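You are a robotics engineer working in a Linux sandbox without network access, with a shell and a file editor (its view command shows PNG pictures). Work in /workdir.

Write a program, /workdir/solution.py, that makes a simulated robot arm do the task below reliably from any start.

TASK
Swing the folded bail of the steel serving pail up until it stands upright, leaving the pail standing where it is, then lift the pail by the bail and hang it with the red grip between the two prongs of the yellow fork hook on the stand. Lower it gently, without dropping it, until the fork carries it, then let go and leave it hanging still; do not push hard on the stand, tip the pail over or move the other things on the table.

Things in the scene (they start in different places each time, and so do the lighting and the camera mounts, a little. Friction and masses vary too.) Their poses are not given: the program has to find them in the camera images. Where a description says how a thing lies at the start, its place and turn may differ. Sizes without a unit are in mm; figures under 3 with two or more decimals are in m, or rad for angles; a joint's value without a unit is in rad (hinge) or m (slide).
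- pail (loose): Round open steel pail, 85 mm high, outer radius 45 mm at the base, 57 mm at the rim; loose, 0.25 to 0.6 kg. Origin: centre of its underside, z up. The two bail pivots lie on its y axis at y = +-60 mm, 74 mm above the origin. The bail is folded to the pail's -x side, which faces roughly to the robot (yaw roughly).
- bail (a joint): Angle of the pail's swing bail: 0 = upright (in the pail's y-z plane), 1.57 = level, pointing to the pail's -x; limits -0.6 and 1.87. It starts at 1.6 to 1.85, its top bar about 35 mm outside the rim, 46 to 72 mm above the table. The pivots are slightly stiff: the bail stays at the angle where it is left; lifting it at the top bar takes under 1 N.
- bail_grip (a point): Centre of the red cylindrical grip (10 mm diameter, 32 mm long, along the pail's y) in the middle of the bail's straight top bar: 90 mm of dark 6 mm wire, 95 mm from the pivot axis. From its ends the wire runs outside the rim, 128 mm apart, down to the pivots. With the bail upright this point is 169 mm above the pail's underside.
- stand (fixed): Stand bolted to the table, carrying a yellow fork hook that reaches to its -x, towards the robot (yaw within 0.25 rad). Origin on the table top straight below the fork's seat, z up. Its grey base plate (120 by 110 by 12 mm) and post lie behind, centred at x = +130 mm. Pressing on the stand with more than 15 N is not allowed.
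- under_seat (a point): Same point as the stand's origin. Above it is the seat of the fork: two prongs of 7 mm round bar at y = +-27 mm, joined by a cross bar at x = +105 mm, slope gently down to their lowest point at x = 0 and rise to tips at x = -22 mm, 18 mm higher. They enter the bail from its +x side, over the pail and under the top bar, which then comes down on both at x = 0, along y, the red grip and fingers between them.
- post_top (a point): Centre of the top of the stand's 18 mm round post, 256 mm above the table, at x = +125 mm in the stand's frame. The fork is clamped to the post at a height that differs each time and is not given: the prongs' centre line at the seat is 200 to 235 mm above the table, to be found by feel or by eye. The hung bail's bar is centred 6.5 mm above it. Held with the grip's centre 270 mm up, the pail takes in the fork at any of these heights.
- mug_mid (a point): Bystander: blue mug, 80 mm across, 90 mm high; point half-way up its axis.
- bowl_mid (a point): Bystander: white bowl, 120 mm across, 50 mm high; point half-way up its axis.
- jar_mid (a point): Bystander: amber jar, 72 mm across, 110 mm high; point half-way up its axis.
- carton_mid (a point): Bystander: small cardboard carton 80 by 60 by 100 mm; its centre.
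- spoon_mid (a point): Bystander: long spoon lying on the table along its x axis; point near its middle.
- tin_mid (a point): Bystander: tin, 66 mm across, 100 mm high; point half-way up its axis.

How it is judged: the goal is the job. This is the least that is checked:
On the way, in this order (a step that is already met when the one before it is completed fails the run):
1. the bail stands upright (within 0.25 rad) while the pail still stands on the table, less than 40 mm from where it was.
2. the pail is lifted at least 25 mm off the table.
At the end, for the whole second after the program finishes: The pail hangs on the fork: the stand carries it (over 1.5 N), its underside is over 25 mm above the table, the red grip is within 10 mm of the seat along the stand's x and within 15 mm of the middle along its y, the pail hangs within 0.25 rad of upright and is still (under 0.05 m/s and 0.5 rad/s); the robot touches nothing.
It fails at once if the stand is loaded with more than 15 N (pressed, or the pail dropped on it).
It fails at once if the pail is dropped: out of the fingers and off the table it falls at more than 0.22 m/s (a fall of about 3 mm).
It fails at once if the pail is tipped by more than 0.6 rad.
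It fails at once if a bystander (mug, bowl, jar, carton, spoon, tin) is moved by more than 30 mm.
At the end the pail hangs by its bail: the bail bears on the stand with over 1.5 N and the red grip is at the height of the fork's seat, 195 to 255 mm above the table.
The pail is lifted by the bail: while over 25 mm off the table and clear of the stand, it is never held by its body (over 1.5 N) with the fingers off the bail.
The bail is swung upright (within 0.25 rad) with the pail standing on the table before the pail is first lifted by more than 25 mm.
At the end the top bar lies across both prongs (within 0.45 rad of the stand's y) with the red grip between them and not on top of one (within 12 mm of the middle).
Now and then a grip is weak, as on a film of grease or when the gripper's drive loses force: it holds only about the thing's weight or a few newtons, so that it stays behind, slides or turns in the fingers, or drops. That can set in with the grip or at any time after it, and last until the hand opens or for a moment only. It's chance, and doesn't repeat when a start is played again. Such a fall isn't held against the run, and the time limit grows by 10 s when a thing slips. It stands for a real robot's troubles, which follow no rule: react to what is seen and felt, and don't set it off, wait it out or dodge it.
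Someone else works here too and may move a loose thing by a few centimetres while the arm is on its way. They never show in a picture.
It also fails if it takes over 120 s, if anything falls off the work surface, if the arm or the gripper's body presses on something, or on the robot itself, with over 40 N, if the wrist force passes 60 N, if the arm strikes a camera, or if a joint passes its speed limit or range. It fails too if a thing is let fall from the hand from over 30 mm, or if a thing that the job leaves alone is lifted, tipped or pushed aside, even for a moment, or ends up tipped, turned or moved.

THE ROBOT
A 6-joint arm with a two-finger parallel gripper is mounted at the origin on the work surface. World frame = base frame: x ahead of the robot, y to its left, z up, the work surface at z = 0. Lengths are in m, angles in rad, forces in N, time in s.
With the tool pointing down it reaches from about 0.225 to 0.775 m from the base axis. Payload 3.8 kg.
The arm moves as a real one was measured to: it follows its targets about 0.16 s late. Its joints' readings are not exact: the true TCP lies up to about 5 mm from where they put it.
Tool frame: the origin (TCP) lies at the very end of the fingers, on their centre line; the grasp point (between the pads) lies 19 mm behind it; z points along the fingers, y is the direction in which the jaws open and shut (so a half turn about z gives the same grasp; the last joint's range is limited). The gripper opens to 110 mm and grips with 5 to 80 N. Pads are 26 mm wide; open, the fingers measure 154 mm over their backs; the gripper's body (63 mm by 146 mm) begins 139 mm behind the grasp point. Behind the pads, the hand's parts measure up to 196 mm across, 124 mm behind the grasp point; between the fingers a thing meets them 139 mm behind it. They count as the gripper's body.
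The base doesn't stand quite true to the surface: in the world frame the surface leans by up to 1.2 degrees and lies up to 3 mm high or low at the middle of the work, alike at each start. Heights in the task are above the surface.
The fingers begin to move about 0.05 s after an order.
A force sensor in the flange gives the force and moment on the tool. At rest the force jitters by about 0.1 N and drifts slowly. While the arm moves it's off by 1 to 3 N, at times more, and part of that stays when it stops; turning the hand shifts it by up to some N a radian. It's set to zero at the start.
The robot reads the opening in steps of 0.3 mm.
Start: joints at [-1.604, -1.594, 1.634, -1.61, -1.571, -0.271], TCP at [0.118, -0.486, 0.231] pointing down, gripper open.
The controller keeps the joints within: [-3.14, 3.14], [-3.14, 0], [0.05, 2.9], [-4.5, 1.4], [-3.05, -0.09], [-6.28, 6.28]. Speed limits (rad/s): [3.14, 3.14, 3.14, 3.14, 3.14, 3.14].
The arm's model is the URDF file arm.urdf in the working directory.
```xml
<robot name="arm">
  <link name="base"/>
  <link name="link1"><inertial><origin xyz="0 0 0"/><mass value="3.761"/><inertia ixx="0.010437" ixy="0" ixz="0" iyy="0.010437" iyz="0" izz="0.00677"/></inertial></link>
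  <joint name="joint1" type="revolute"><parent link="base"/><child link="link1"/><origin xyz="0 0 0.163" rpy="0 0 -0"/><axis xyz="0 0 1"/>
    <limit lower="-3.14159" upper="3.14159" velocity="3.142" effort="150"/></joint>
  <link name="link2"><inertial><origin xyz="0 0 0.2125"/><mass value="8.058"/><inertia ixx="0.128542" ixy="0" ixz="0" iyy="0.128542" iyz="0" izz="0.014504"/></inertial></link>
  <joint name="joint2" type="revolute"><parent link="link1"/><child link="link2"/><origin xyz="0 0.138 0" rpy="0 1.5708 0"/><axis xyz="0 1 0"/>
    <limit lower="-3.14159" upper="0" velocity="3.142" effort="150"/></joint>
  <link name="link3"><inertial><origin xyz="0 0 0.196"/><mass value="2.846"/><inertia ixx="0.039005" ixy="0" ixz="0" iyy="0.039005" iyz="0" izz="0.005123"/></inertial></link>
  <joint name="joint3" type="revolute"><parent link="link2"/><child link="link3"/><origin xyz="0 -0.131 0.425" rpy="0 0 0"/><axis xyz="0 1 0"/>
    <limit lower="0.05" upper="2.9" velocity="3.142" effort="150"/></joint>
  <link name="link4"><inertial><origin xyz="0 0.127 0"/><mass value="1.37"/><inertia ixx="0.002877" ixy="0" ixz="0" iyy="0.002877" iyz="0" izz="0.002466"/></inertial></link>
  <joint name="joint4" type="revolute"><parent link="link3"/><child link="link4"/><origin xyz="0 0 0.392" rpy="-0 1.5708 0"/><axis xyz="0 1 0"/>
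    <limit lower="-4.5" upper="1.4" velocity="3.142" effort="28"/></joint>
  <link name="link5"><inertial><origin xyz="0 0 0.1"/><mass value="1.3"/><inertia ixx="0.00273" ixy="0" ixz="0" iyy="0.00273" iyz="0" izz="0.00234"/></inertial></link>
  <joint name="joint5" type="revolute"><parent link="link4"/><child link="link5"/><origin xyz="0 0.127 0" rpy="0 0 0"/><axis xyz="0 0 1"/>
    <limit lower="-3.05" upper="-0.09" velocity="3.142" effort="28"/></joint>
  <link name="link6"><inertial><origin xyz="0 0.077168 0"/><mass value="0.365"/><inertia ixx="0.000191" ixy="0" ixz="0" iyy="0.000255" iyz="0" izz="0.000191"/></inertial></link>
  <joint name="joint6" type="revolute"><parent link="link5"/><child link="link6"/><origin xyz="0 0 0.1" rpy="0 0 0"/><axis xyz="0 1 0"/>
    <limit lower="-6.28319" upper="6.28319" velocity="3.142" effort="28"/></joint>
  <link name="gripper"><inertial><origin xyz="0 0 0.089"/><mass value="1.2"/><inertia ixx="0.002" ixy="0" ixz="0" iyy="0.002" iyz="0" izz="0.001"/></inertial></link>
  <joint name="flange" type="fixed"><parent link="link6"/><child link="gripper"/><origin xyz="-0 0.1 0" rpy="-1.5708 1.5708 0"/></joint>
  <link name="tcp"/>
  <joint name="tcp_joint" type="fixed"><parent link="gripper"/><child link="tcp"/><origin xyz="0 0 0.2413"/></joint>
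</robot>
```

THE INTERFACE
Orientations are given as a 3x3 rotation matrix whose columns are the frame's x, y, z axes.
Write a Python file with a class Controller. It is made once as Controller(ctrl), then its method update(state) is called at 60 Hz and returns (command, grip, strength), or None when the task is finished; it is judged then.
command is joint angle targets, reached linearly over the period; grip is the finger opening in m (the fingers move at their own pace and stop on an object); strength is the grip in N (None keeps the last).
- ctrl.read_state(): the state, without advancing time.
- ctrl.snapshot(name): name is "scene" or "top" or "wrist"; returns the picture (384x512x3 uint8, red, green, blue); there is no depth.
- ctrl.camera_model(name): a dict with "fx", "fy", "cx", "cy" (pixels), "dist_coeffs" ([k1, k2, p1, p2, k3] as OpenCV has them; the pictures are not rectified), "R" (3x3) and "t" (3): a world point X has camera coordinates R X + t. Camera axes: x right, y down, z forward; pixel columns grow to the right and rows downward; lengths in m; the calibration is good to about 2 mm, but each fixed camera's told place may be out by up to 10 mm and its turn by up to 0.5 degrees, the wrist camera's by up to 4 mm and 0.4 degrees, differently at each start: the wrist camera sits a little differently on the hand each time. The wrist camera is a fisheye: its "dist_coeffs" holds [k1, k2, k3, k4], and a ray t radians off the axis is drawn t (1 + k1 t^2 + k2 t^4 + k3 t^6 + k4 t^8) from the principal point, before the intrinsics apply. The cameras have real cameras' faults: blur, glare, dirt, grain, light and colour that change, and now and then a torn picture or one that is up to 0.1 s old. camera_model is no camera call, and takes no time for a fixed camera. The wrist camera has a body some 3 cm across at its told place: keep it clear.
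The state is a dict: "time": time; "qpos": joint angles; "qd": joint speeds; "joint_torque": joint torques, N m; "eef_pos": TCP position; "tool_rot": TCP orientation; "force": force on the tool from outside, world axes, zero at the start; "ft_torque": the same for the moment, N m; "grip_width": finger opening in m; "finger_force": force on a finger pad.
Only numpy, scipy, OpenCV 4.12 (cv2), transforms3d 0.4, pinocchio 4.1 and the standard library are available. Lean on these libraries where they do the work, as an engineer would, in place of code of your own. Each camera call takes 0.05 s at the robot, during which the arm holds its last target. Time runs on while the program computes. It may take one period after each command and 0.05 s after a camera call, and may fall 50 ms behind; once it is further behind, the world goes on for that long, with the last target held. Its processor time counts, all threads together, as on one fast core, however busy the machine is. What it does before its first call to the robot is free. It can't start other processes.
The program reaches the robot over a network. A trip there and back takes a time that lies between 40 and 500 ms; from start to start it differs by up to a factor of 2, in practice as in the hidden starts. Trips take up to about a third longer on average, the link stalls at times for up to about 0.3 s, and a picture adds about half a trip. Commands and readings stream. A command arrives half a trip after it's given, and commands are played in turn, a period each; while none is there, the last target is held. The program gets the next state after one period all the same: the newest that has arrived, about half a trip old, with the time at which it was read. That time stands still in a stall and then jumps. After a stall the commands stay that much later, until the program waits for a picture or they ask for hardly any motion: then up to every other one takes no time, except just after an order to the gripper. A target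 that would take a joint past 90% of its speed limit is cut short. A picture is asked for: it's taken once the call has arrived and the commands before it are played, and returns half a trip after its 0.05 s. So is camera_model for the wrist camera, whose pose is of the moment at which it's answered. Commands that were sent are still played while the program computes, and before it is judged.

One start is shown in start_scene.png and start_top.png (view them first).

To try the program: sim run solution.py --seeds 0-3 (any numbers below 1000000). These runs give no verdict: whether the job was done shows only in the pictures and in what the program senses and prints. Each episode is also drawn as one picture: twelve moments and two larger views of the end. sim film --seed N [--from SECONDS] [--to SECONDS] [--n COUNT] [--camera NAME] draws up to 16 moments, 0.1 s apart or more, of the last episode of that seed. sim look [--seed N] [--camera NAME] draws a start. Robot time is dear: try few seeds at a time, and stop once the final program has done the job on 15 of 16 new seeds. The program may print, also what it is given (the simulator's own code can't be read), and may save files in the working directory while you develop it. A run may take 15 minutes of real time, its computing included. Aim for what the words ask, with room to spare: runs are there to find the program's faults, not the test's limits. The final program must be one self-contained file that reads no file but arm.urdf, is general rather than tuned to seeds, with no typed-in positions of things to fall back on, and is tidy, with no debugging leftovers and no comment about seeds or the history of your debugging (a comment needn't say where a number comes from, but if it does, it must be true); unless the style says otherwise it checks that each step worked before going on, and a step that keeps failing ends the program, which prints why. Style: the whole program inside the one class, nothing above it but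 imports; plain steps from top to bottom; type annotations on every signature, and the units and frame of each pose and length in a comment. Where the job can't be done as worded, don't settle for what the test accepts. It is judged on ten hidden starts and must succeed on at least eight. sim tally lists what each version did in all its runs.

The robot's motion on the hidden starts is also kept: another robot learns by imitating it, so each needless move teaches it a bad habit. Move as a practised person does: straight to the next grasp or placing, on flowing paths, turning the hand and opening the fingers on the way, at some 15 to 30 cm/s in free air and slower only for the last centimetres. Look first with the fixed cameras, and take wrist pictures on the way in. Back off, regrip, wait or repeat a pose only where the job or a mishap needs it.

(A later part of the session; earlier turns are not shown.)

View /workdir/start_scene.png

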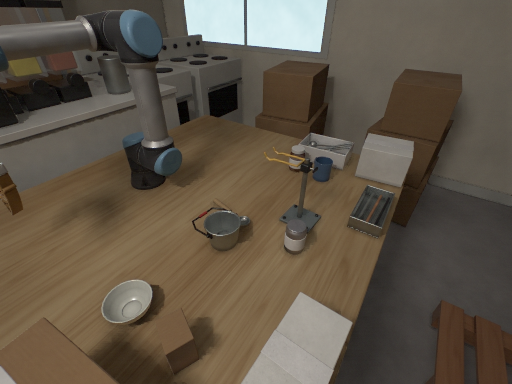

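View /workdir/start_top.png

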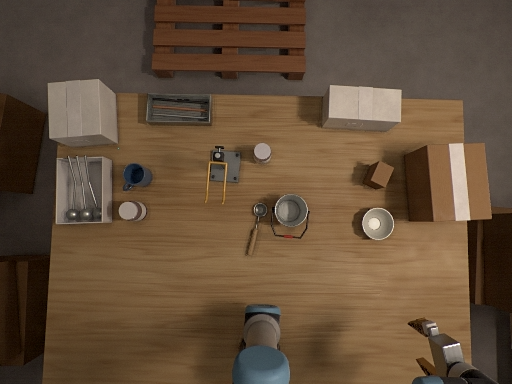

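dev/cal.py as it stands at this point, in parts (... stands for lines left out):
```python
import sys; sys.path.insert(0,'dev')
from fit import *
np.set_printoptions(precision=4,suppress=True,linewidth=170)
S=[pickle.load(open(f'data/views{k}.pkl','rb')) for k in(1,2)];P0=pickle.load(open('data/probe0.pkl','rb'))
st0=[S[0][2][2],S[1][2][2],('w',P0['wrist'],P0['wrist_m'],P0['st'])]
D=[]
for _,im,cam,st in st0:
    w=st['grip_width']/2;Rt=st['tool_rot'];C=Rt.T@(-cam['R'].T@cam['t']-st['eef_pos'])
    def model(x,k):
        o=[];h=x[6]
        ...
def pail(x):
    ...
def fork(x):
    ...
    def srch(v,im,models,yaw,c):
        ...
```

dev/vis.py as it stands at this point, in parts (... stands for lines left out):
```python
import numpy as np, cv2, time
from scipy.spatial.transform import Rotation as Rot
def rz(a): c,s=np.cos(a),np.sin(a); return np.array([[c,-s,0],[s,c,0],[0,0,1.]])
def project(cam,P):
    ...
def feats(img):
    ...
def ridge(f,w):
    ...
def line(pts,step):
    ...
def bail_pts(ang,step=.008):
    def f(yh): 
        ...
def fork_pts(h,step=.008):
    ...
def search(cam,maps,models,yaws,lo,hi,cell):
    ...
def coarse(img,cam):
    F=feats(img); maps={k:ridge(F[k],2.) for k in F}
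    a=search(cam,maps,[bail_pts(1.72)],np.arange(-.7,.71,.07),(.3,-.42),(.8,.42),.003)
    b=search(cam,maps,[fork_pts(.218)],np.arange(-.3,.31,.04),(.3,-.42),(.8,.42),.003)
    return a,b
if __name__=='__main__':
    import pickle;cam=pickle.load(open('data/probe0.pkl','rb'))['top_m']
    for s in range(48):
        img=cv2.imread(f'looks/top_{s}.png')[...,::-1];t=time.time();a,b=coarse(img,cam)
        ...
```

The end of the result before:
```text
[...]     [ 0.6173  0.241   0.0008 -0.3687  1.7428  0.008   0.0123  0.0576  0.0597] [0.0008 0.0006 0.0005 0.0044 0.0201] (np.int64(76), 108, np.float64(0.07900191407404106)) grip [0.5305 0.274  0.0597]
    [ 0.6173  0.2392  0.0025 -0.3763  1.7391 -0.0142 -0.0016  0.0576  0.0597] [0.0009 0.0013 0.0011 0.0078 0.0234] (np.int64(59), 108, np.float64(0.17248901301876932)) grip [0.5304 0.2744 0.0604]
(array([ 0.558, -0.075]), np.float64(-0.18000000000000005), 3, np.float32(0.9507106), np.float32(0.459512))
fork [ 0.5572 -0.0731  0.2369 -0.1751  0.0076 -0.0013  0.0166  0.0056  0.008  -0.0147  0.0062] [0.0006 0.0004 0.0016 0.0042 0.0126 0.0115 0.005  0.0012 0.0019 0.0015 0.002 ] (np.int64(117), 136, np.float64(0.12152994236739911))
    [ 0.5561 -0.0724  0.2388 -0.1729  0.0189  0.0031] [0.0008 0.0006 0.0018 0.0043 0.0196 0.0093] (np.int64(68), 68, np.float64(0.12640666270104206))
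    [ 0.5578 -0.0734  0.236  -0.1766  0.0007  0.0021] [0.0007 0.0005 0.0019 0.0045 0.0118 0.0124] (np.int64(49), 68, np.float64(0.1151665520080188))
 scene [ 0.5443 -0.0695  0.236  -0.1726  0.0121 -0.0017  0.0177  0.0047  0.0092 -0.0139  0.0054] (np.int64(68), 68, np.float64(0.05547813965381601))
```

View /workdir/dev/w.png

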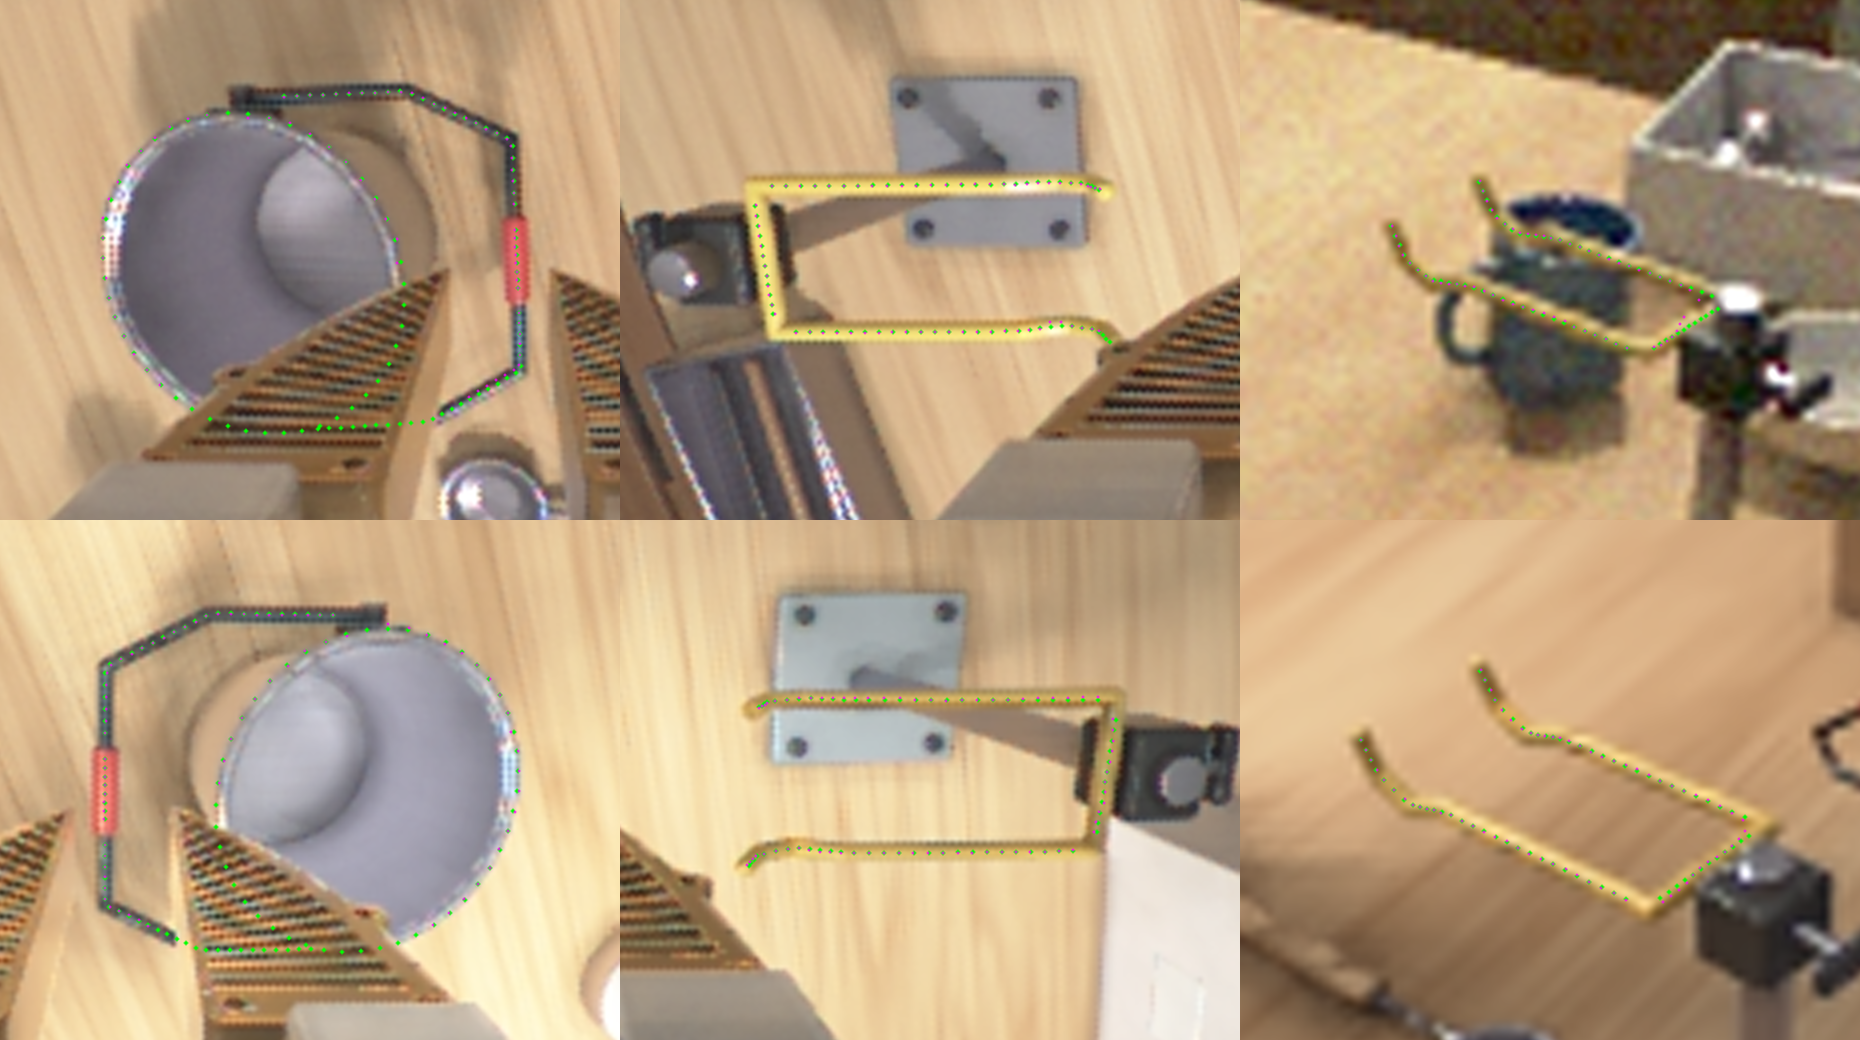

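```bash
cd /workdir; cat > solution.py <<'E'
from collections import deque
from typing import Any, Callable, Generator, Iterator

import cv2
import numpy as np
import pinocchio as pin
from scipy.optimize import least_squares
from scipy.spatial.transform import Rotation


class Controller:
    """Swings the pail's bail upright, lifts the pail by it and hangs it on the fork.

    Lengths are in m, angles in rad, forces in N and times in s, in the world (base) frame
    unless a comment names another. The arrays that are passed around:
      hand pose  [x, y, z, yaw, lean]: the grasp point, the heading of the jaws' axis, and the
                 turn about the tool's x axis away from pointing straight down
      pail       [x, y, z, yaw, roll, pitch, bail]: centre of the underside, turn, bail angle
      fork       [x, y, z, yaw, roll, pitch]: midway between the prongs' centre lines at the seat
      part       (colour channel, points, tangents, radius): a round bar, or with radius 0 an
                 outline that has the channel high on its right, as a camera sees it
    """

    PERIOD = 1 / 60          # s
    ATTEMPTS = 4             # grasps before giving up

    PIVOT_HEIGHT = 0.074     # m above the pail's underside
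    BAIL_RADIUS = 0.095      # m from the pivot axis to the top bar
    BAR_ON_SEAT = 0.0065     # m from the prongs' centre line up to the hung bar's
    NOMINAL_SEAT = 0.218     # m above the table, the middle of the fork's range

    GRASP_DEPTH = 0.019      # m from the TCP back to the grasp point, along the tool's z
    OPENING = 0.026          # m between the pads: the inner finger fits between bar and rim
    SWING_GRIP = 6.0         # N, light enough for the red grip to turn between the pads
    CARRY_GRIP = 40.0        # N

    CARRY_HEIGHT = 0.29      # m, world z of the grip: the pail clears everything on the table
    FORK_FRONT = -0.115      # m along the stand's x, where the carried pail lines up
    KEEP_OUT = 0.122         # m, level distance that paths keep from the stand's middle line

    FREE_SPEED = 0.28        # m/s
    CARRY_SPEED = 0.20       # m/s
    NEAR_SPEED = 0.10        # m/s
    TURN_SPEED = 1.5         # rad/s

    def __init__(self, ctrl: Any) -> None:
        self.ctrl = ctrl
        self.arm = pin.buildModelFromUrdf("arm.urdf")
        self.arm_data = self.arm.createData()
        self.tcp = self.arm.getFrameId("tcp")
        self.blend = np.hanning(27)[1:-1] / np.hanning(27).sum()

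        self.state = ctrl.read_state()
        self.joints = np.array(self.state["qpos"])
        self.opening = float(self.state["grip_width"])
        self.strength = self.SWING_GRIP
        jaws = self.state["tool_rot"][:, 1]
        self.goal = np.r_[self.grasp_point(), np.arctan2(jaws[1], jaws[0]), 0.0]  # hand pose
        self.recent = deque([self.goal] * len(self.blend), maxlen=len(self.blend))
        self.half_turn = 0.0     # rad, 0 or pi: picks the side that the wrist camera is on
        self.fork = np.zeros(6)
        self.lens: dict = {}     # the wrist camera's model, with R and t from the tool frame
        self.steps = self.job()

    def update(self, state: dict) -> tuple[np.ndarray, float, float] | None:
        self.state = state
        try:
            next(self.steps)
        except StopIteration:
            return None
        except RuntimeError as reason:
            print(f"Stopped: {reason}")
            return None
        self.recent.append(self.goal)
        self.solve_joints(self.blend @ np.array(self.recent))
        return self.joints.copy(), self.opening, self.strength

    # ------------------------------------------------------------------ the job

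    def job(self) -> Iterator[None]:
        pail = self.survey()
        self.calibrate_wrist_camera()
        for _ in range(self.ATTEMPTS):
            if self.on_table(pail):
                pail = yield from self.approach(pail)
            held = yield from self.grasp(pail)
            if held and self.on_table(pail):
                held = yield from self.swing_up(pail)
                if held:
                    held = yield from self.carry_to_fork()
            if held:
                yield from self.hang()
            yield from self.let_go()
            pail = self.find_pail_below()
            if self.hangs_in_seat(pail):
                print("Done: the pail hangs on the fork.")
                return
        raise RuntimeError(f"the pail is not on the fork after {self.ATTEMPTS} attempts")

    def survey(self) -> np.ndarray:
        """Finds the pail and the fork with the top camera, and returns the pail."""
        middle, span = np.array([0.56, 0.0]), np.array([0.25, 0.42])  # m, the table within reach
        pails = [np.r_[0, 0, 0, yaw, 0, 0, 1.72] for yaw in np.arange(-1.05, 1.06, 0.07)]
        forks = [np.r_[0, 0, self.NOMINAL_SEAT, yaw, 0, 0] for yaw in np.arange(-0.32, 0.33, 0.04)]
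        camera = self.ctrl.camera_model("top")
        for _ in range(3):
            view = self.make_view(self.ctrl.snapshot("top"), camera, 2.0)
            pail, pail_score = self.search(view, self.pail_parts, pails, middle, span, 0.003)
            self.fork, fork_score = self.search(view, self.fork_parts, forks, middle, span, 0.003)
            print("survey", pail.round(3), pail_score, self.fork.round(3), fork_score)
            if pail_score > 0.5 and fork_score > 0.5:
                self.half_turn = np.pi if self.to_stand(pail[:3])[1] > 0 else 0.0
                return pail
        raise RuntimeError("the top camera does not show both the pail and the fork")

    def approach(self, pail: np.ndarray) -> Generator[None, None, np.ndarray]:
        """Brings the fingers to just above the red grip, and returns the pail as seen there."""
        self.opening = self.OPENING
        for _ in range(3):
            hover = self.above_grip(pail, 0.03)
            if np.linalg.norm(hover[:2] - self.goal[:2]) > 0.08:
                yield from self.move(self.around_stand(self.above_grip(pail, 0.11)), self.FREE_SPEED)
            yield from self.move([hover], self.CARRY_SPEED)
            yield from self.settle()
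            guesses = [np.r_[0, 0, pail[2], pail[3] + turn, 0, 0, pail[6] + swing]
                       for turn in np.arange(-0.42, 0.43, 0.06) for swing in (-0.1, 0.1)]
            seen = self.locate(self.pail_parts, guesses, pail[:2], 0.075,
                               np.array([0.01, 0.01, 0.006, 0.1, 0.012, 0.012, 0.15]), "pail")
            shift = np.linalg.norm(self.grip_of(seen)[:2] - self.grip_of(pail)[:2])
            pail = seen
            if shift < 0.03:
                return pail
        raise RuntimeError("the pail does not stay in one place")

    def grasp(self, pail: np.ndarray) -> Generator[None, None, bool]:
        """Slides the fingers down on both sides of the red grip and closes them lightly."""
        yield from self.move([self.above_grip(pail, 0.015)], self.NEAR_SPEED)
        yield from self.move([self.hand_pose(self.grip_of(pail), pail[3], self.lean_for(pail))],
                             self.NEAR_SPEED)
        yield from self.settle(0.0)
        self.opening, self.strength = 0.0, self.SWING_GRIP
        deadline = self.state["time"] + 2.5
        while self.state["time"] < deadline and self.state["grip_width"] > 0.012:
            yield
        yield from self.wait(0.1)
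        return self.holding()

    def swing_up(self, pail: np.ndarray) -> Generator[None, None, bool]:
        """Leads the grip along its arc about the pivots, and checks that the bail stands."""
        lean = self.lean_for(pail)
        arc = [self.hand_pose(self.grip_of(np.r_[pail[:6], share * pail[6]]), pail[3], share * lean)
               for share in np.linspace(1, 0, 25)]
        if not (yield from self.move(arc, 0.13, self.holding)):
            return False
        yield from self.settle()
        seen = self.find_pail_in_hand()
        print("swung", (seen - pail).round(4), seen[4:].round(3))
        return self.holding() and abs(seen[6]) < 0.15

    def carry_to_fork(self) -> Generator[None, None, bool]:
        """Lifts the pail and carries it round to the front of the fork."""
        self.strength = self.CARRY_GRIP
        yield from self.wait(0.1)
        up = np.r_[self.goal[:2], self.CARRY_HEIGHT - 0.005, self.goal[3:]]
        front = self.at_fork(self.FORK_FRONT, self.CARRY_HEIGHT - self.fork[2])
        if not (yield from self.move([self.goal + [0, 0, 0.012, 0, 0]], 0.06, self.holding)):
            return False
        if not (yield from self.move([up], self.CARRY_SPEED, self.holding)):
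            return False
        if not (yield from self.move(self.around_stand(front), self.CARRY_SPEED, self.holding)):
            return False
        yield from self.settle()
        return self.holding()

    def hang(self) -> Iterator[None]:
        """Threads the bail onto the fork and lowers it until the fork takes the weight."""
        guesses = [np.r_[0, 0, self.NOMINAL_SEAT + rise, self.fork[3] + turn, 0, 0]
                   for rise in (-0.02, -0.01, 0, 0.01, 0.02) for turn in np.arange(-0.09, 0.1, 0.03)]
        view = self.wrist_view()
        self.fork = self.locate(self.fork_parts, guesses, self.fork[:2], 0.04,
                                np.array([0.01, 0.01, 0.015, 0.05, 0.012, 0.012]), "fork", view)
        pail = self.find_pail_in_hand(view)
        slip = np.r_[self.grip_of(pail) - self.goal[:3], 0, 0]
        print("slip", slip.round(4), pail[3:].round(3))
        entry = min(0.072, self.CARRY_HEIGHT - self.fork[2])
        if not (yield from self.move([self.at_fork(-0.095, entry) - slip, self.at_fork(0, entry) - slip],
                                     0.15, self.holding)):
            return
        if not (yield from self.move([self.at_fork(0, self.BAR_ON_SEAT + 0.007) - slip],
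                                     self.NEAR_SPEED, self.holding)):
            return
        seat = self.at_fork(0, self.BAR_ON_SEAT) - slip
        forces = []
        while self.goal[2] > seat[2] - 0.008 and self.holding():
            self.goal = self.goal - [0, 0, 0.003 * self.PERIOD, 0, 0]
            yield
            if self.grasp_point()[2] < seat[2] + 0.007:
                forces.append(self.state["force"][2])
            if len(forces) > 15 and np.mean(forces[-3:]) - np.median(forces[:15]) > 3.0:
                print("contact", self.grasp_point()[2] - seat[2], self.goal[2] - seat[2])
                self.goal = np.r_[self.goal[:2], self.grasp_point()[2], self.goal[3:]]
                self.recent.extend([self.goal] * len(self.blend))
                break
        yield from self.wait(0.6)

    def let_go(self) -> Iterator[None]:
        """Eases the grip, so that the pail settles without swinging, then opens and backs off."""
        if self.holding():
            self.strength = 5.0
            yield from self.wait(0.2)
            width = self.state["grip_width"]
            for self.opening in np.linspace(width - 0.001, width + 0.002, 30):
                yield
        self.opening = self.OPENING
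        yield from self.wait(0.25)
        yield from self.move([self.goal + [0, 0, 0.05, 0, 0]], 0.15)
        yield from self.settle()

    # ------------------------------------------------------------------ checks

    def holding(self) -> bool:
        """Whether the fingers are stopped by something as thick as the red grip."""
        return 0.007 < self.state["grip_width"] < 0.013

    def on_table(self, pail: np.ndarray) -> bool:
        return pail[2] < 0.018

    def hangs_in_seat(self, pail: np.ndarray) -> bool:
        off = self.to_stand(self.grip_of(pail)) - [0, 0, self.BAR_ON_SEAT]  # m, stand frame
        print("final", off.round(4), pail[3:].round(3))
        return not self.on_table(pail) and bool(np.all(np.abs(off) < [0.008, 0.009, 0.012]))

    # ------------------------------------------------------------------ geometry

    @staticmethod
    def turn_of(thing: np.ndarray) -> np.ndarray:
        """Rotation from the frame of a pail or fork to the world."""
        return pin.rpy.rpyToMatrix(thing[4], thing[5], thing[3])

    def grip_of(self, pail: np.ndarray) -> np.ndarray:
        """Centre of the red grip (m, world)."""
        bar = self.BAIL_RADIUS * np.array([-np.sin(pail[6]), 0, np.cos(pail[6])])  # pail frame
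        return pail[:3] + self.turn_of(pail) @ (bar + [0, 0, self.PIVOT_HEIGHT])

    def to_stand(self, points: np.ndarray) -> np.ndarray:
        """World points in the stand's axes, measured from the seat (m)."""
        return (points - self.fork[:3]) @ pin.rpy.rpyToMatrix(0, 0, self.fork[3])

    def from_stand(self, points: np.ndarray) -> np.ndarray:
        return points @ pin.rpy.rpyToMatrix(0, 0, self.fork[3]).T + self.fork[:3]

    def grasp_point(self) -> np.ndarray:
        """Where the arm reports its grasp point (m, world)."""
        return self.state["eef_pos"] - self.GRASP_DEPTH * self.state["tool_rot"][:, 2]

    def hand_pose(self, point: np.ndarray, yaw: float, lean: float = 0.0) -> np.ndarray:
        """Hand pose at a world point, the jaws along yaw, the wrist leaning back from yaw."""
        return np.r_[point, yaw + self.half_turn, -lean * np.cos(self.half_turn)]

    @staticmethod
    def tool_rotation(pose: np.ndarray) -> np.ndarray:
        """Rotation from the tool frame to the world at a hand pose."""
        return pin.rpy.rpyToMatrix(np.pi + pose[4], 0, pose[3] + np.pi / 2)

    def at_fork(self, ahead: float, above: float) -> np.ndarray:
        """Hand pose on the fork's middle line: m from the seat along the stand's x, and up."""
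        return self.hand_pose(self.from_stand(np.array([ahead, 0, above])), self.fork[3])

    def above_grip(self, pail: np.ndarray, gap: float) -> np.ndarray:
        """Hand pose drawn back along the fingers until their tips are gap (m) above the pail."""
        grip = self.grip_of(pail)
        pose = self.hand_pose(grip, pail[3], self.lean_for(pail))
        fingers = self.tool_rotation(pose)[:, 2]
        rise = max(pail[2] + 0.085 - grip[2], 0) + self.GRASP_DEPTH + gap
        return pose + np.r_[fingers * rise / fingers[2], 0, 0]

    def lean_for(self, pail: np.ndarray) -> float:
        """How far the hand leans back to keep the inner finger off the rim, as the stand allows."""
        stand = self.from_stand(np.array(
            [(x, y, 0.01) for x in np.arange(-0.025, 0.16, 0.01) for y in (-0.03, 0.03)]))
        for lean in np.array([0.38, 0.3, 0.22]) * np.clip(pail[6] - 0.6, 0, 1):
            pose = self.hand_pose(self.grip_of(pail), pail[3], lean)
            local = (stand - pose[:3]) @ self.tool_rotation(pose)  # m, tool axes from the grasp point
            outside = np.maximum(np.abs(local - [0, 0, -0.21]) - [0.032, 0.073, 0.086], 0)
            if np.linalg.norm(outside, axis=1).min() > 0.025:
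                break
        return float(lean)

    def around_stand(self, target: np.ndarray) -> list[np.ndarray]:
        """Hand poses to the target: straight, or else bent round the front of the fork."""
        def clearance(points: np.ndarray) -> float:
            return np.hypot(points[:, 0] - np.clip(points[:, 0], 0.007, 0.15), points[:, 1]).min()

        ends = self.to_stand(np.array([self.goal[:3], target[:3]]))[:, :2]  # m, stand frame
        needed = 0.98 * min(self.KEEP_OUT, clearance(ends))
        bend = np.linspace(0, np.pi, 13)
        ring = self.KEEP_OUT * np.c_[-np.sin(bend), np.sign(ends[0, 1]) * np.cos(bend)] + [0.007, 0]
        nodes = np.vstack([ends[0], ring, ends[1]])
        route = [0]
        while route[-1] < len(nodes) - 1:
            reachable = [k for k in range(route[-1] + 1, len(nodes))
                         if clearance(np.linspace(nodes[route[-1]], nodes[k], 60)) >= needed]
            route.append(max(reachable, default=route[-1] + 1))
        way = np.cumsum(np.linalg.norm(np.diff(nodes[route], axis=0), axis=1))
        return [np.r_[self.from_stand(np.r_[node, 0])[:2], (self.goal + share * (target - self.goal))[2:]]
                for node, share in zip(nodes[route[1:]], way / max(way[-1], 1e-9))]

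    # ------------------------------------------------------------------ motion

    def move(self, poses: list[np.ndarray], speed: float,
             going_well: Callable[[], bool] | None = None) -> Generator[None, None, bool]:
        """Runs the goal through hand poses at a speed (m/s), breaking off if a check fails.

        update() averages the latest goals, which rounds corners and joins successive moves.
        """
        poses = np.array([self.goal, *poses])
        legs = np.abs(np.diff(poses, axis=0))
        times = np.r_[0, np.cumsum(np.maximum(np.linalg.norm(legs[:, :3], axis=1) / speed,
                                              legs[:, 3:].max(axis=1) / self.TURN_SPEED) + 1e-6)]
        for time in np.linspace(0, times[-1], int(times[-1] / self.PERIOD) + 2)[1:]:
            if going_well and not going_well():
                return False
            self.goal = np.array([np.interp(time, times, column) for column in poses.T])
            yield
        return True

    def wait(self, seconds: float) -> Iterator[None]:
        for _ in range(round(seconds / self.PERIOD)):
            yield

    def settle(self, arm_lag: float = 0.16) -> Iterator[None]:
        """Lets the averaged goal, and after its lag (s) the arm, come to rest."""
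        yield from self.wait(len(self.blend) * self.PERIOD + arm_lag)

    def solve_joints(self, pose: np.ndarray) -> None:
        """Inverse kinematics for a hand pose, by Newton steps from the last joint target."""
        turn = self.tool_rotation(pose)
        tip = pose[:3] + self.GRASP_DEPTH * turn[:, 2]
        for _ in range(3):
            jacobian = pin.computeFrameJacobian(self.arm, self.arm_data, self.joints, self.tcp,
                                                pin.LOCAL_WORLD_ALIGNED)
            now = pin.updateFramePlacement(self.arm, self.arm_data, self.tcp)
            error = np.r_[tip - now.translation, pin.log3(turn @ now.rotation.T)]
            self.joints += jacobian.T @ np.linalg.solve(jacobian @ jacobian.T + 1e-5 * np.eye(6), error)

    # ------------------------------------------------------------------ shapes of things

    @staticmethod
    def polyline(corners: list, counts: list[int]) -> tuple[np.ndarray, np.ndarray]:
        """Points and unit tangents along a polyline, so many on each leg."""
        corners = np.array(corners, float)
        legs = np.repeat(np.diff(corners, axis=0), counts, axis=0)
        along = np.concatenate([(np.arange(n) + 0.5) / max(n, 1) for n in counts])
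        points = np.repeat(corners[:-1], counts, axis=0) + along[:, None] * legs
        return points, legs / np.linalg.norm(legs, axis=1, keepdims=True)

    @staticmethod
    def circle(radius: float, height: float) -> tuple[np.ndarray, np.ndarray]:
        """Points and tangents of a level circle about the z axis (m), clockwise from above."""
        angle = np.linspace(0, 2 * np.pi, 48, endpoint=False)
        points = np.c_[radius * np.cos(angle), radius * np.sin(angle), np.full(48, height)]
        return points, np.c_[np.sin(angle), -np.cos(angle), np.zeros(48)]

    def pail_parts(self, pail: np.ndarray) -> list[tuple]:
        """The bail's wire, the red grip and the rim's outer edge, in the world."""
        side = [(0.064, 0.012), (0.064, 0.0576), (0.045, 0.095), (0.019, 0.095)]  # m, bail's y, z
        wire = self.polyline([(0, y, z) for y, z in side] + [(0, -y, z) for y, z in side[::-1]],
                             [10, 10, 6, 0, 6, 10, 10])
        grip = self.polyline([(0, -0.013, 0.095), (0, 0.013, 0.095)], [8])
        rim = self.circle(0.0595, 0.085)  # m, pail frame
        body = self.turn_of(pail)
        bail = body @ pin.rpy.rpyToMatrix(0, -pail[6], 0)
        pivot = pail[:3] + self.PIVOT_HEIGHT * body[:, 2]
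        return [("dark", wire[0] @ bail.T + pivot, wire[1] @ bail.T, 0.003),
                ("red", grip[0] @ bail.T + pivot, grip[1] @ bail.T, 0.005),
                ("grey", rim[0] @ body.T + pail[:3], rim[1] @ body.T, 0.0)]

    def fork_parts(self, fork: np.ndarray) -> list[tuple]:
        """The prongs and their cross bar, in the world."""
        prong = [(-0.022, 0.027, 0.018), (-0.0135, 0.027, 0.0052), (0, 0.027, 0),  # m, from the seat
                 (0.017, 0.027, 0.005), (0.1, 0.027, 0.0085), (0.105, 0.022, 0.0085)]
        points, tangents = self.polyline(prong + [(x, -y, z) for x, y, z in prong[::-1]],
                                         [4, 3, 5, 16, 0, 14, 0, 16, 5, 3, 4])
        turn = self.turn_of(fork)
        return [("yellow", points @ turn.T + fork[:3], tangents @ turn.T, 0.0035)]

    # ------------------------------------------------------------------ seeing

    def calibrate_wrist_camera(self) -> None:
        """Corrects the wrist camera's told mount from where it sees the open fingers."""
        told = self.ctrl.camera_model("wrist")
        told = {**told, "R": told["R"] @ self.state["tool_rot"],
                "t": told["t"] + told["R"] @ self.state["eef_pos"]}
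        eye = -told["R"].T @ told["t"]  # m, tool frame
        pad = self.state["grip_width"] / 2
        outline = [(-0.0123, pad + 0.0275, -0.06), (-0.0123, pad + 0.0005, 0), (-0.0123, pad, 0),
                   (0.0123, pad, 0), (0.0123, pad, -0.08)]  # m, tool frame: back, tip, pad
        points, tangents = self.polyline(outline + [(x, -y, z) for x, y, z in outline[::-1]],
                                         [20, 0, 10, 20, 0, 20, 10, 0, 20])

        def fingers(error: np.ndarray) -> list[tuple]:
            turn = Rotation.from_rotvec(error[3:]).as_matrix()
            return [("brown", (points - eye - error[:3]) @ turn + eye, tangents @ turn, 0.0)]

        for _ in range(3):
            view = self.make_view(self.ctrl.snapshot("wrist"), told, 4.0)
            error, matched = self.fit(view, fingers, np.zeros(6), np.repeat([0.003, 0.004], 3))
            print("mount", error.round(4), matched)
            if matched > 0.7:
                turn = told["R"] @ Rotation.from_rotvec(error[3:]).as_matrix().T
                self.lens = {**told, "R": turn, "t": -turn @ (eye + error[:3])}
                return
        raise RuntimeError("the wrist camera does not show the fingers")

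    def wrist_view(self) -> dict:
        """A wrist picture taken at rest, with the hand's own image masked out."""
        picture = self.ctrl.snapshot("wrist")
        self.state = self.ctrl.read_state()
        turn = self.lens["R"] @ self.state["tool_rot"].T
        camera = {**self.lens, "R": turn, "t": self.lens["t"] - turn @ self.state["eef_pos"]}
        pad = self.state["grip_width"] / 2
        finger = np.array([(x, pad + y, z) for x in (-0.013, 0.013)  # m, tool frame
                           for y, z in ((0, 0), (0.029, -0.06), (0.05, -0.11), (0, -0.11))])
        body = np.array([(x, y, -0.158) for x in (-0.032, 0.1) for y in (-0.073, 0, 0.073)])
        hidden = np.zeros(picture.shape[:2], np.uint8)
        for corners in (finger, finger * [1, -1, 1], body):
            pixels = self.project(self.lens, corners).round().astype(np.int32)
            cv2.fillConvexPoly(hidden, cv2.convexHull(pixels), 1)
        view = self.make_view(picture, camera, 4.0)
        view["clear"] -= cv2.dilate(hidden, np.ones((7, 7), np.uint8))
        return view

    def find_pail_in_hand(self, view: dict | None = None) -> np.ndarray:
        """The pail whose upright bail is between the fingers."""
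        bottom = self.goal[2] - self.BAIL_RADIUS - self.PIVOT_HEIGHT
        guesses = [np.r_[0, 0, bottom - sunk, self.goal[3] - self.half_turn, 0, 0, swing]
                   for sunk in (0, 0.01) for swing in np.arange(-0.3, 0.31, 0.06)]
        return self.locate(self.pail_parts, guesses, self.goal[:2], 0.03,
                           np.array([0.01, 0.01, 0.01, 0.03, 0.04, 0.04, 0.1]), "held pail", view)

    def find_pail_below(self) -> np.ndarray:
        """The pail after it has left the fingers: on the fork, or on the table with any bail angle."""
        yaws = self.goal[3] - self.half_turn + np.arange(-0.4, 0.41, 0.08)
        hung = self.fork[2] + self.BAR_ON_SEAT - self.BAIL_RADIUS - self.PIVOT_HEIGHT
        guesses = [np.r_[0, 0, hung, yaw, 0, 0, 0] for yaw in yaws]
        guesses += [np.r_[0, 0, 0, yaw, 0, 0, bail] for yaw in yaws for bail in np.arange(-0.6, 1.9, 0.1)]
        return self.locate(self.pail_parts, guesses, self.goal[:2], 0.1,
                           np.array([0.01, 0.01, 0.01, 0.1, 0.03, 0.03, 0.15]), "pail")

    def locate(self, parts_of: Callable, guesses: list[np.ndarray], middle: np.ndarray, span: float,
               doubt: np.ndarray, name: str, view: dict | None = None) -> np.ndarray:
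        """Finds a thing with the wrist camera within span (m) of middle, retaking bad pictures."""
        for _ in range(3):
            view = view or self.wrist_view()
            rough, score = self.search(view, parts_of, guesses, middle, np.full(2, span), 0.002)
            thing, matched = self.fit(view, parts_of, rough, doubt)
            print(name, round(self.state["time"], 2), rough.round(3), round(score, 2), thing.round(4), round(matched, 2))
            if matched > 0.5:
                return thing
            view = None
        raise RuntimeError(f"the wrist camera does not show the {name}")

    @staticmethod
    def make_view(picture: np.ndarray, camera: dict, bar_pixels: float) -> dict:
        """Colour channels that hardly depend on the light; bar_pixels is a wire's width."""
        smooth = cv2.GaussianBlur(picture.astype(np.float32), (3, 3), 0)
        red, green, blue = cv2.split(np.log(smooth + 20))
        return {"camera": camera, "bar_pixels": bar_pixels, "clear": np.ones_like(red),
                "dark": -(red + green + blue) / 3, "red": red - green, "yellow": green - blue,
                "grey": blue - red, "brown": -blue}

    @staticmethod
    def project(camera: dict, points: np.ndarray) -> np.ndarray:
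        """Pixels of points (m), through a fisheye (four coefficients) or an ordinary lens."""
        x, y, z = np.moveaxis(points @ camera["R"].T + camera["t"], -1, 0)
        k = camera["dist_coeffs"]
        if len(k) == 4:
            off_axis = np.hypot(x, y) + 1e-9
            angle = np.arctan2(off_axis, z)
            gain = angle * np.polyval([*k[::-1], 1], angle**2) / off_axis
            u, v = x * gain, y * gain
        else:
            x, y = x / z, y / z
            r2 = x * x + y * y
            gain = np.polyval([k[4], k[1], k[0], 1], r2)
            u = x * gain + 2 * k[2] * x * y + k[3] * (r2 + 2 * x * x)
            v = y * gain + 2 * k[3] * x * y + k[2] * (r2 + 2 * y * y)
        return np.stack([camera["fx"] * u + camera["cx"], camera["fy"] * v + camera["cy"]], axis=-1)

    @staticmethod
    def sample(image: np.ndarray, pixels: np.ndarray) -> np.ndarray:
        return cv2.remap(image, pixels.astype(np.float32), None, cv2.INTER_LINEAR)

    def search(self, view: dict, parts_of: Callable, guesses: list[np.ndarray], middle: np.ndarray,
               span: np.ndarray, cell: float) -> tuple[np.ndarray, float]:
        """Slides guesses, given at x = y = 0, over a grid of middle +- span (m, world x and y).

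        Returns the best placed guess and its score, which is 1 if all its parts stand out fully.
        """
        margin, size = int(0.125 / cell), (2 * span / cell).astype(int) + 1
        corner = middle - span
        grid = corner + cell * np.moveaxis(np.mgrid[-margin:size[0] + margin, -margin:size[1] + margin], 0, -1)
        contrasts, pixels, layers = {}, {}, {}

        def layer(channel: str, level: int) -> np.ndarray:
            """The channel's local contrast on the level plane at a height of 3 * level cells."""
            if channel not in contrasts:
                band = (cv2.GaussianBlur(view[channel], (0, 0), 0.25 * view["bar_pixels"])
                        - cv2.GaussianBlur(view[channel], (0, 0), 1.1 * view["bar_pixels"]))
                noise = 4 * np.median(np.abs(band[::3, ::3])) + 0.015
                contrasts[channel] = np.tanh(band / noise) * view["clear"]
            if level not in pixels:
                plane = np.dstack([grid, np.full(grid.shape[:2], 3 * level * cell)])
                pixels[level] = self.project(view["camera"], plane)
            if (channel, level) not in layers:
                layers[channel, level] = self.sample(contrasts[channel], pixels[level])
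            return layers[channel, level]

        best, best_score = guesses[0], -np.inf
        for guess in guesses:
            parts = parts_of(guess)
            scores = np.zeros(size, np.float32)
            for channel, points, tangents, radius in parts:
                if radius > 0:
                    probes = [(points[::2], 1.0)]
                else:
                    inward = 0.005 * np.cross(tangents[::3], [0, 0, 1])
                    probes = [(points[::3] + inward, 0.5), (points[::3] - inward, -0.5)]
                for spots, weight in probes:
                    total = np.zeros(size, np.float32)
                    cells = np.rint(spots / [cell, cell, 3 * cell]).astype(int) + [margin, margin, 0]
                    for i, j, level in cells.tolist():
                        total += layer(channel, level)[i:i + size[0], j:j + size[1]]
                    scores += total * (weight / len(spots) / len(parts))
            if scores.max() > best_score:
                place = corner + cell * np.array(np.unravel_index(scores.argmax(), size))
                best, best_score = np.r_[place, guess[2:]], float(scores.max())
        return best, best_score

    def match(self, view: dict, part: tuple, reach: float) -> tuple[np.ndarray, ...]:
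        """Looks up to reach pixels to each side of a part for its image.

        Returns, for each point, the pixel found, the normal, whether one was found, and
        whether the point is in clear view.
        """
        channel, points, tangents, radius = part
        camera = view["camera"]
        pixels = self.project(camera, points)
        along = self.project(camera, points + 1e-4 * tangents) - pixels
        along /= np.linalg.norm(along, axis=1, keepdims=True)
        normal = along[:, ::-1] * [-1, 1]
        offsets = np.arange(-reach, reach + 0.01, 0.25)

        def slope(shift: np.ndarray) -> np.ndarray:
            line = pixels[:, None] + normal[:, None] * (offsets + shift)[..., None]
            return np.mean([self.sample(view[channel], line + (step * along + 0.75 * normal)[:, None])
                            - self.sample(view[channel], line + (step * along - 0.75 * normal)[:, None])
                            for step in (-1, 0, 1)], axis=0)

        if radius > 0:
            across = np.cross(tangents, points + camera["R"].T @ camera["t"])
            across *= radius / np.linalg.norm(across, axis=1, keepdims=True)
            half = np.abs(np.sum((self.project(camera, points + across) - pixels) * normal, axis=1))
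            response = np.sqrt(np.maximum(slope(-half[:, None]), 0) * np.maximum(-slope(half[:, None]), 0))
        else:
            response = slope(np.zeros((len(points), 1)))
        peak = response[:, 1:-1].argmax(axis=1) + 1
        before, top, after = (response[np.arange(len(points)), peak + step] for step in (-1, 0, 1))
        between = np.clip(0.5 * (before - after) / np.minimum(before - 2 * top + after, -1e-6), -1, 1)
        clear = self.sample(view["clear"], pixels[None])[0] > 0.99
        found = clear & (top > before) & (top >= after) & (top > 0.02)
        return pixels + normal * (offsets[peak] + 0.25 * between)[:, None], normal, found, clear

    def fit(self, view: dict, parts_of: Callable, start: np.ndarray,
            doubt: np.ndarray) -> tuple[np.ndarray, float]:
        """Fits a thing's parts to the picture; doubt says how far each value may be from start.

        Returns the values and the share of the points in clear view that lie within a pixel.
        """
        def misses(values: np.ndarray) -> np.ndarray:
            points = np.vstack([part[1] for part in parts_of(values)])
            return np.sum((self.project(view["camera"], points) - pixels) * normals, axis=1)[found]

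        def residuals(values: np.ndarray) -> np.ndarray:
            return np.r_[misses(values) / 0.4, (values - start) / doubt]

        best = start
        for reach in (6, 3, 2):
            matches = [self.match(view, part, reach) for part in parts_of(best)]
            pixels, normals, found, clear = (np.concatenate(column) for column in zip(*matches))
            best = least_squares(residuals, best, loss="cauchy", x_scale=doubt, ftol=1e-3, max_nfev=12).x
        return best, float(np.sum(np.abs(misses(best)) < 1) / max(clear.sum(), 40))
E
cat > dev/tail.py <<'E'

import pickle, os, time as _t
_Base=Controller
class _Proxy:
    def __init__(s,c): s.c=c; s.pics=[]
    def read_state(s): return s.c.read_state()
    def camera_model(s,n):
        m=s.c.camera_model(n); s.pics.append(('model',n,m,s.c.read_state())); return m
    def snapshot(s,n):
        im=s.c.snapshot(n); s.pics.append(('pic',n,im,s.c.read_state())); return im
class Controller(_Base):
    def __init__(s,c):
        s.px=_Proxy(c); s.log=[]; super().__init__(s.px)
    def update(s,st):
        r=super().update(st)
        g=s.steps; names=[]
        while g is not None and hasattr(g,'gi_code'): names.append(g.gi_code.co_name); g=g.gi_yieldfrom
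        s.log.append((st['time'],*s.grasp_point(),*(s.blend@np.array(s.recent))[:3],*st['force'],*st['ft_torque'],st['grip_width'],st['finger_force'],s.opening,s.strength,'/'.join(names[1:])))
        if r is None:
            k=len(os.listdir('/workdir/runs')); pickle.dump(dict(pics=s.px.pics,log=s.log,lens=s.lens,fork=s.fork),open(f'/workdir/runs/r{k}.pkl','wb')); print('saved',k)
        return r
E
cat > dev/run.sh <<'E'
cd /workdir; mkdir -p runs; (cat solution.py dev/tail.py; echo "np.set_printoptions(suppress=True,linewidth=200)"; cat ${2:-/dev/null}) > dev/logged.py; sim run dev/logged.py --seeds $1
E
cat > dev/off.py <<'E'
import sys; sys.path.insert(0,'.')
import numpy as np,pickle,cv2,time
from solution import Controller
np.set_printoptions(suppress=True,linewidth=200)
P=pickle.load(open('data/probe0.pkl','rb'))
class C:
    def read_state(s): return P['st']
    def camera_model(s,n): return P[n+'_m']
    def snapshot(s,n): return s.im if n=='top' else P[n]
c=C();k=Controller(c)
if __name__=='__main__':
  k.calibrate_wrist_camera()
  print(k.tool_rotation(k.goal).round(3),P['st']['tool_rot'].round(3))
  for s in range(48):
    c.im=cv2.imread(f'looks/top_{s}.png')[...,::-1];t=time.time();p=k.survey();print('    ',s,round(time.time()-t,2),k.lean_for(p),len(k.around_stand(k.above_grip(p,.11))))
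E
python3 dev/off.py | paste - - | cut -c1-220
```

```text
mount [-0.0001  0.0011  0.0048  0.0034  0.0008  0.0029] 1.0	[[-0.236  0.972  0.   ]
 [ 0.972  0.236  0.   ]	 [ 0.     0.    -1.   ]] [[-0.236  0.972 -0.   ]
 [ 0.972  0.236  0.   ]	 [ 0.    -0.    -1.   ]]
survey [ 0.652  0.126  0.    -0.49   0.     0.     1.72 ] 0.7944256067276001 [ 0.55  -0.075  0.218  0.12   0.     0.   ] 0.9834325313568115	     0 0.08 0.38 1
survey [ 0.622 -0.243  0.     0.42   0.     0.     1.72 ] 0.9301967620849609 [ 0.535  0.273  0.218 -0.04   0.     0.   ] 0.9779701232910156	     1 0.08 0.38 1
survey [ 0.649  0.126  0.    -0.42   0.     0.     1.72 ] 0.8062694072723389 [ 0.556 -0.258  0.218 -0.28   0.     0.   ] 0.7588979601860046	     2 0.08 0.38 1
survey [ 0.643 -0.261  0.     0.14   0.     0.     1.72 ] 0.8797955513000488 [ 0.58   0.129  0.218 -0.2    0.     0.   ] 0.9591368436813354	     3 0.08 0.38 1
survey [ 0.622  0.21   0.    -0.35   0.     0.     1.72 ] 0.8750695586204529 [ 0.556 -0.093  0.218 -0.16   0.     0.   ] 0.9453266859054565	     4 0.08 0.38 1
survey [ 0.592 -0.189  0.    -0.28   0.     0.     1.72 ] 0.9066554307937622 [ 0.589  0.15   0.218 -0.24   0.     0.   ] 0.9928591251373291	     5 0.08 0.38 1
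survey [ 0.511  0.108  0.    -0.14   0.     0.     1.72 ] 0.8806756734848022 [ 0.589 -0.087  0.218 -0.12   0.     0.   ] 0.8666989207267761	     6 0.08 0.38 1
survey [ 0.601 -0.096  0.    -0.07   0.     0.     1.72 ] 0.921205461025238 [0.592 0.093 0.218 0.16  0.    0.   ] 0.9514807462692261	     7 0.08 0.38 1
survey [0.601 0.159 0.    0.07  0.    0.    1.72 ] 0.9236303567886353 [ 0.643 -0.123  0.218 -0.12   0.     0.   ] 0.9694011211395264	     8 0.08 0.38 1
survey [ 0.697 -0.201  0.     0.14   0.     0.     1.72 ] 0.8022858500480652 [0.568 0.219 0.218 0.28  0.    0.   ] 0.7731006145477295	     9 0.08 0.38 1
survey [ 0.601  0.153  0.    -0.28   0.     0.     1.72 ] 0.7945548295974731 [ 0.538 -0.258  0.218  0.12   0.     0.   ] 0.9497580528259277	     10 0.09 0.38 1
survey [ 0.58   0.252  0.    -0.21   0.     0.     1.72 ] 0.8303593993186951 [ 0.484 -0.279  0.218 -0.2    0.     0.   ] 0.8877233266830444	     11 0.08 0.38 1
survey [ 0.67 -0.09  0.    0.    0.    0.    1.72] 0.9067273736000061 [ 0.538  0.309  0.218 -0.2    0.     0.   ] 0.9493045210838318	     12 0.1 0.38 1
survey [ 0.652 -0.144  0.     0.     0.     0.     1.72 ] 0.848279595375061 [ 0.562  0.21   0.218 -0.24   0.     0.   ] 0.6958944201469421	     13 0.1 0.38 1
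survey [ 0.592 -0.135  0.     0.35   0.     0.     1.72 ] 0.915893018245697 [0.592 0.249 0.218 0.08  0.    0.   ] 0.9648822546005249	     14 0.1 0.38 1
survey [ 0.61   0.057  0.    -0.49   0.     0.     1.72 ] 0.9413725137710571 [ 0.616 -0.108  0.218 -0.12   0.     0.   ] 0.9739278554916382	     15 0.08 0.38 1
survey [ 0.514 -0.108  0.     0.14   0.     0.     1.72 ] 0.8797534704208374 [0.493 0.255 0.218 0.2   0.    0.   ] 0.790511965751648	     16 0.08 0.38 1
survey [ 0.541  0.087  0.    -0.28   0.     0.     1.72 ] 0.933456540107727 [ 0.559 -0.18   0.218  0.04   0.     0.   ] 0.9835698008537292	     17 0.08 0.38 1
survey [ 0.598 -0.267  0.    -0.63   0.     0.     1.72 ] 0.9217211604118347 [0.613 0.213 0.218 0.04  0.    0.   ] 0.9081217050552368	     18 0.08 0.38 1
survey [ 0.595 -0.147  0.    -0.35   0.     0.     1.72 ] 0.9243268966674805 [0.499 0.213 0.218 0.04  0.    0.   ] 0.9499980211257935	     19 0.08 0.38 1
survey [ 0.58 -0.18  0.   -0.14  0.    0.    1.72] 0.8686835765838623 [0.568 0.072 0.218 0.2   0.    0.   ] 0.9339802265167236	     20 0.08 0.38 1
survey [ 0.607  0.279  0.    -0.21   0.     0.     1.72 ] 0.8875471949577332 [ 0.505 -0.255  0.218 -0.2    0.     0.   ] 0.9523984789848328	     21 0.08 0.38 1
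survey [ 0.664 -0.114  0.     0.42   0.     0.     1.72 ] 0.9215867519378662 [0.547 0.069 0.218 0.16  0.    0.   ] 0.9668468236923218	     22 0.08 0.38 1
survey [ 0.565  0.165  0.    -0.35   0.     0.     1.72 ] 0.9059017896652222 [ 0.619 -0.048  0.218 -0.2    0.     0.   ] 0.9721978306770325	     23 0.08 0.38 1
survey [ 0.667 -0.12   0.     0.14   0.     0.     1.72 ] 0.8733482956886292 [ 0.565  0.051  0.218 -0.24   0.     0.   ] 0.9308227300643921	     24 0.08 0.38 1
survey [ 0.601  0.072  0.    -0.21   0.     0.     1.72 ] 0.8802034258842468 [ 0.553 -0.273  0.218  0.12   0.     0.   ] 0.8974518179893494	     25 0.09 0.38 1
survey [0.577 0.216 0.    0.35  0.    0.    1.72 ] 0.942645251750946 [ 0.541 -0.117  0.218 -0.2    0.     0.   ] 0.9248641133308411	     26 0.08 0.38 1
survey [ 0.625 -0.108  0.     0.     0.     0.     1.72 ] 0.87108314037323 [ 0.568  0.042  0.218 -0.2    0.     0.   ] 0.9484305381774902	     27 0.08 0.38 1
survey [ 0.67   0.183  0.    -0.49   0.     0.     1.72 ] 0.8795992136001587 [ 0.463 -0.159  0.218  0.2    0.     0.   ] 0.9570258259773254	     28 0.08 0.38 1
survey [0.589 0.189 0.    0.    0.    0.    1.72 ] 0.9171766638755798 [ 0.526 -0.129  0.218 -0.04   0.     0.   ] 0.9537465572357178	     29 0.08 0.38 1
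survey [0.61  0.213 0.    0.14  0.    0.    1.72 ] 0.9156197309494019 [ 0.55  -0.051  0.218 -0.2    0.     0.   ] 0.9661588668823242	     30 0.08 0.38 1
survey [ 0.52  -0.078  0.     0.14   0.     0.     1.72 ] 0.8468974232673645 [ 0.622  0.048  0.218 -0.2    0.     0.   ] 0.8335699439048767	     31 0.08 0.38 1
survey [ 0.598 -0.129  0.    -0.21   0.     0.     1.72 ] 0.8574509620666504 [0.607 0.153 0.218 0.12  0.    0.   ] 0.9230366349220276	     32 0.08 0.38 1
survey [ 0.673 -0.168  0.    -0.07   0.     0.     1.72 ] 0.8721675872802734 [ 0.571  0.279  0.218 -0.     0.     0.   ] 0.9676751494407654	     33 0.08 0.38 1
survey [0.478 0.27  0.    0.35  0.    0.    1.72 ] 0.8870329856872559 [ 0.574 -0.156  0.218  0.2    0.     0.   ] 0.9656459093093872	     34 0.08 0.38 1
survey [ 0.589 -0.138  0.     0.42   0.     0.     1.72 ] 0.874370813369751 [0.622 0.075 0.218 0.24  0.    0.   ] 0.9276792407035828	     35 0.09 0.38 1
survey [ 0.577  0.186  0.    -0.07   0.     0.     1.72 ] 0.9097636938095093 [ 0.622 -0.117  0.218  0.16   0.     0.   ] 0.9206343293190002	     36 0.11 0.38 1
survey [ 0.658 -0.279  0.     0.     0.     0.     1.72 ] 0.8930286169052124 [ 0.595  0.237  0.218 -0.2    0.     0.   ] 0.9595890641212463	     37 0.11 0.38 1
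survey [0.61  0.066 0.    0.    0.    0.    1.72 ] 0.9342606067657471 [ 0.667 -0.135  0.218 -0.08   0.     0.   ] 0.9643787145614624	     38 0.11 0.38 1
survey [ 0.64  -0.258  0.    -0.28   0.     0.     1.72 ] 0.869357705116272 [ 0.577  0.111  0.218 -0.12   0.     0.   ] 0.8189481496810913	     39 0.11 0.38 1
survey [ 0.574 -0.273  0.    -0.49   0.     0.     1.72 ] 0.9037339091300964 [ 0.553  0.123  0.218 -0.08   0.     0.   ] 0.9453132748603821	     40 0.11 0.38 1
survey [0.727 0.075 0.    0.    0.    0.    1.72 ] 0.8278226852416992 [ 0.634 -0.216  0.218  0.04   0.     0.   ] 0.950533390045166	     41 0.11 0.38 1
survey [0.709 0.135 0.    0.07  0.    0.    1.72 ] 0.9137269258499146 [ 0.481 -0.072  0.218  0.08   0.     0.   ] 0.9550725817680359	     42 0.11 0.38 3
survey [0.658 0.039 0.    0.14  0.    0.    1.72 ] 0.9197149276733398 [ 0.529 -0.195  0.218 -0.16   0.     0.   ] 0.9669503569602966	     43 0.1 0.38 1
survey [0.502 0.276 0.    0.77  0.    0.    1.72 ] 0.9070338010787964 [ 0.55  -0.189  0.218 -0.08   0.     0.   ] 0.9569942951202393	     44 0.08 0.38 1
survey [0.598 0.204 0.    0.21  0.    0.    1.72 ] 0.9126617908477783 [ 0.511 -0.069  0.218  0.04   0.     0.   ] 0.9213640689849854	     45 0.08 0.38 1
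survey [0.586 0.186 0.    0.21  0.    0.    1.72 ] 0.9056547284126282 [ 0.595 -0.312  0.218  0.12   0.     0.   ] 0.8322483897209167	     46 0.09 0.38 1
survey [ 0.538  0.072  0.    -0.28   0.     0.     1.72 ] 0.9262664318084717 [ 0.562 -0.174  0.218  0.24   0.     0.   ] 0.9568216800689697	     47 0.08 0.38 1
```

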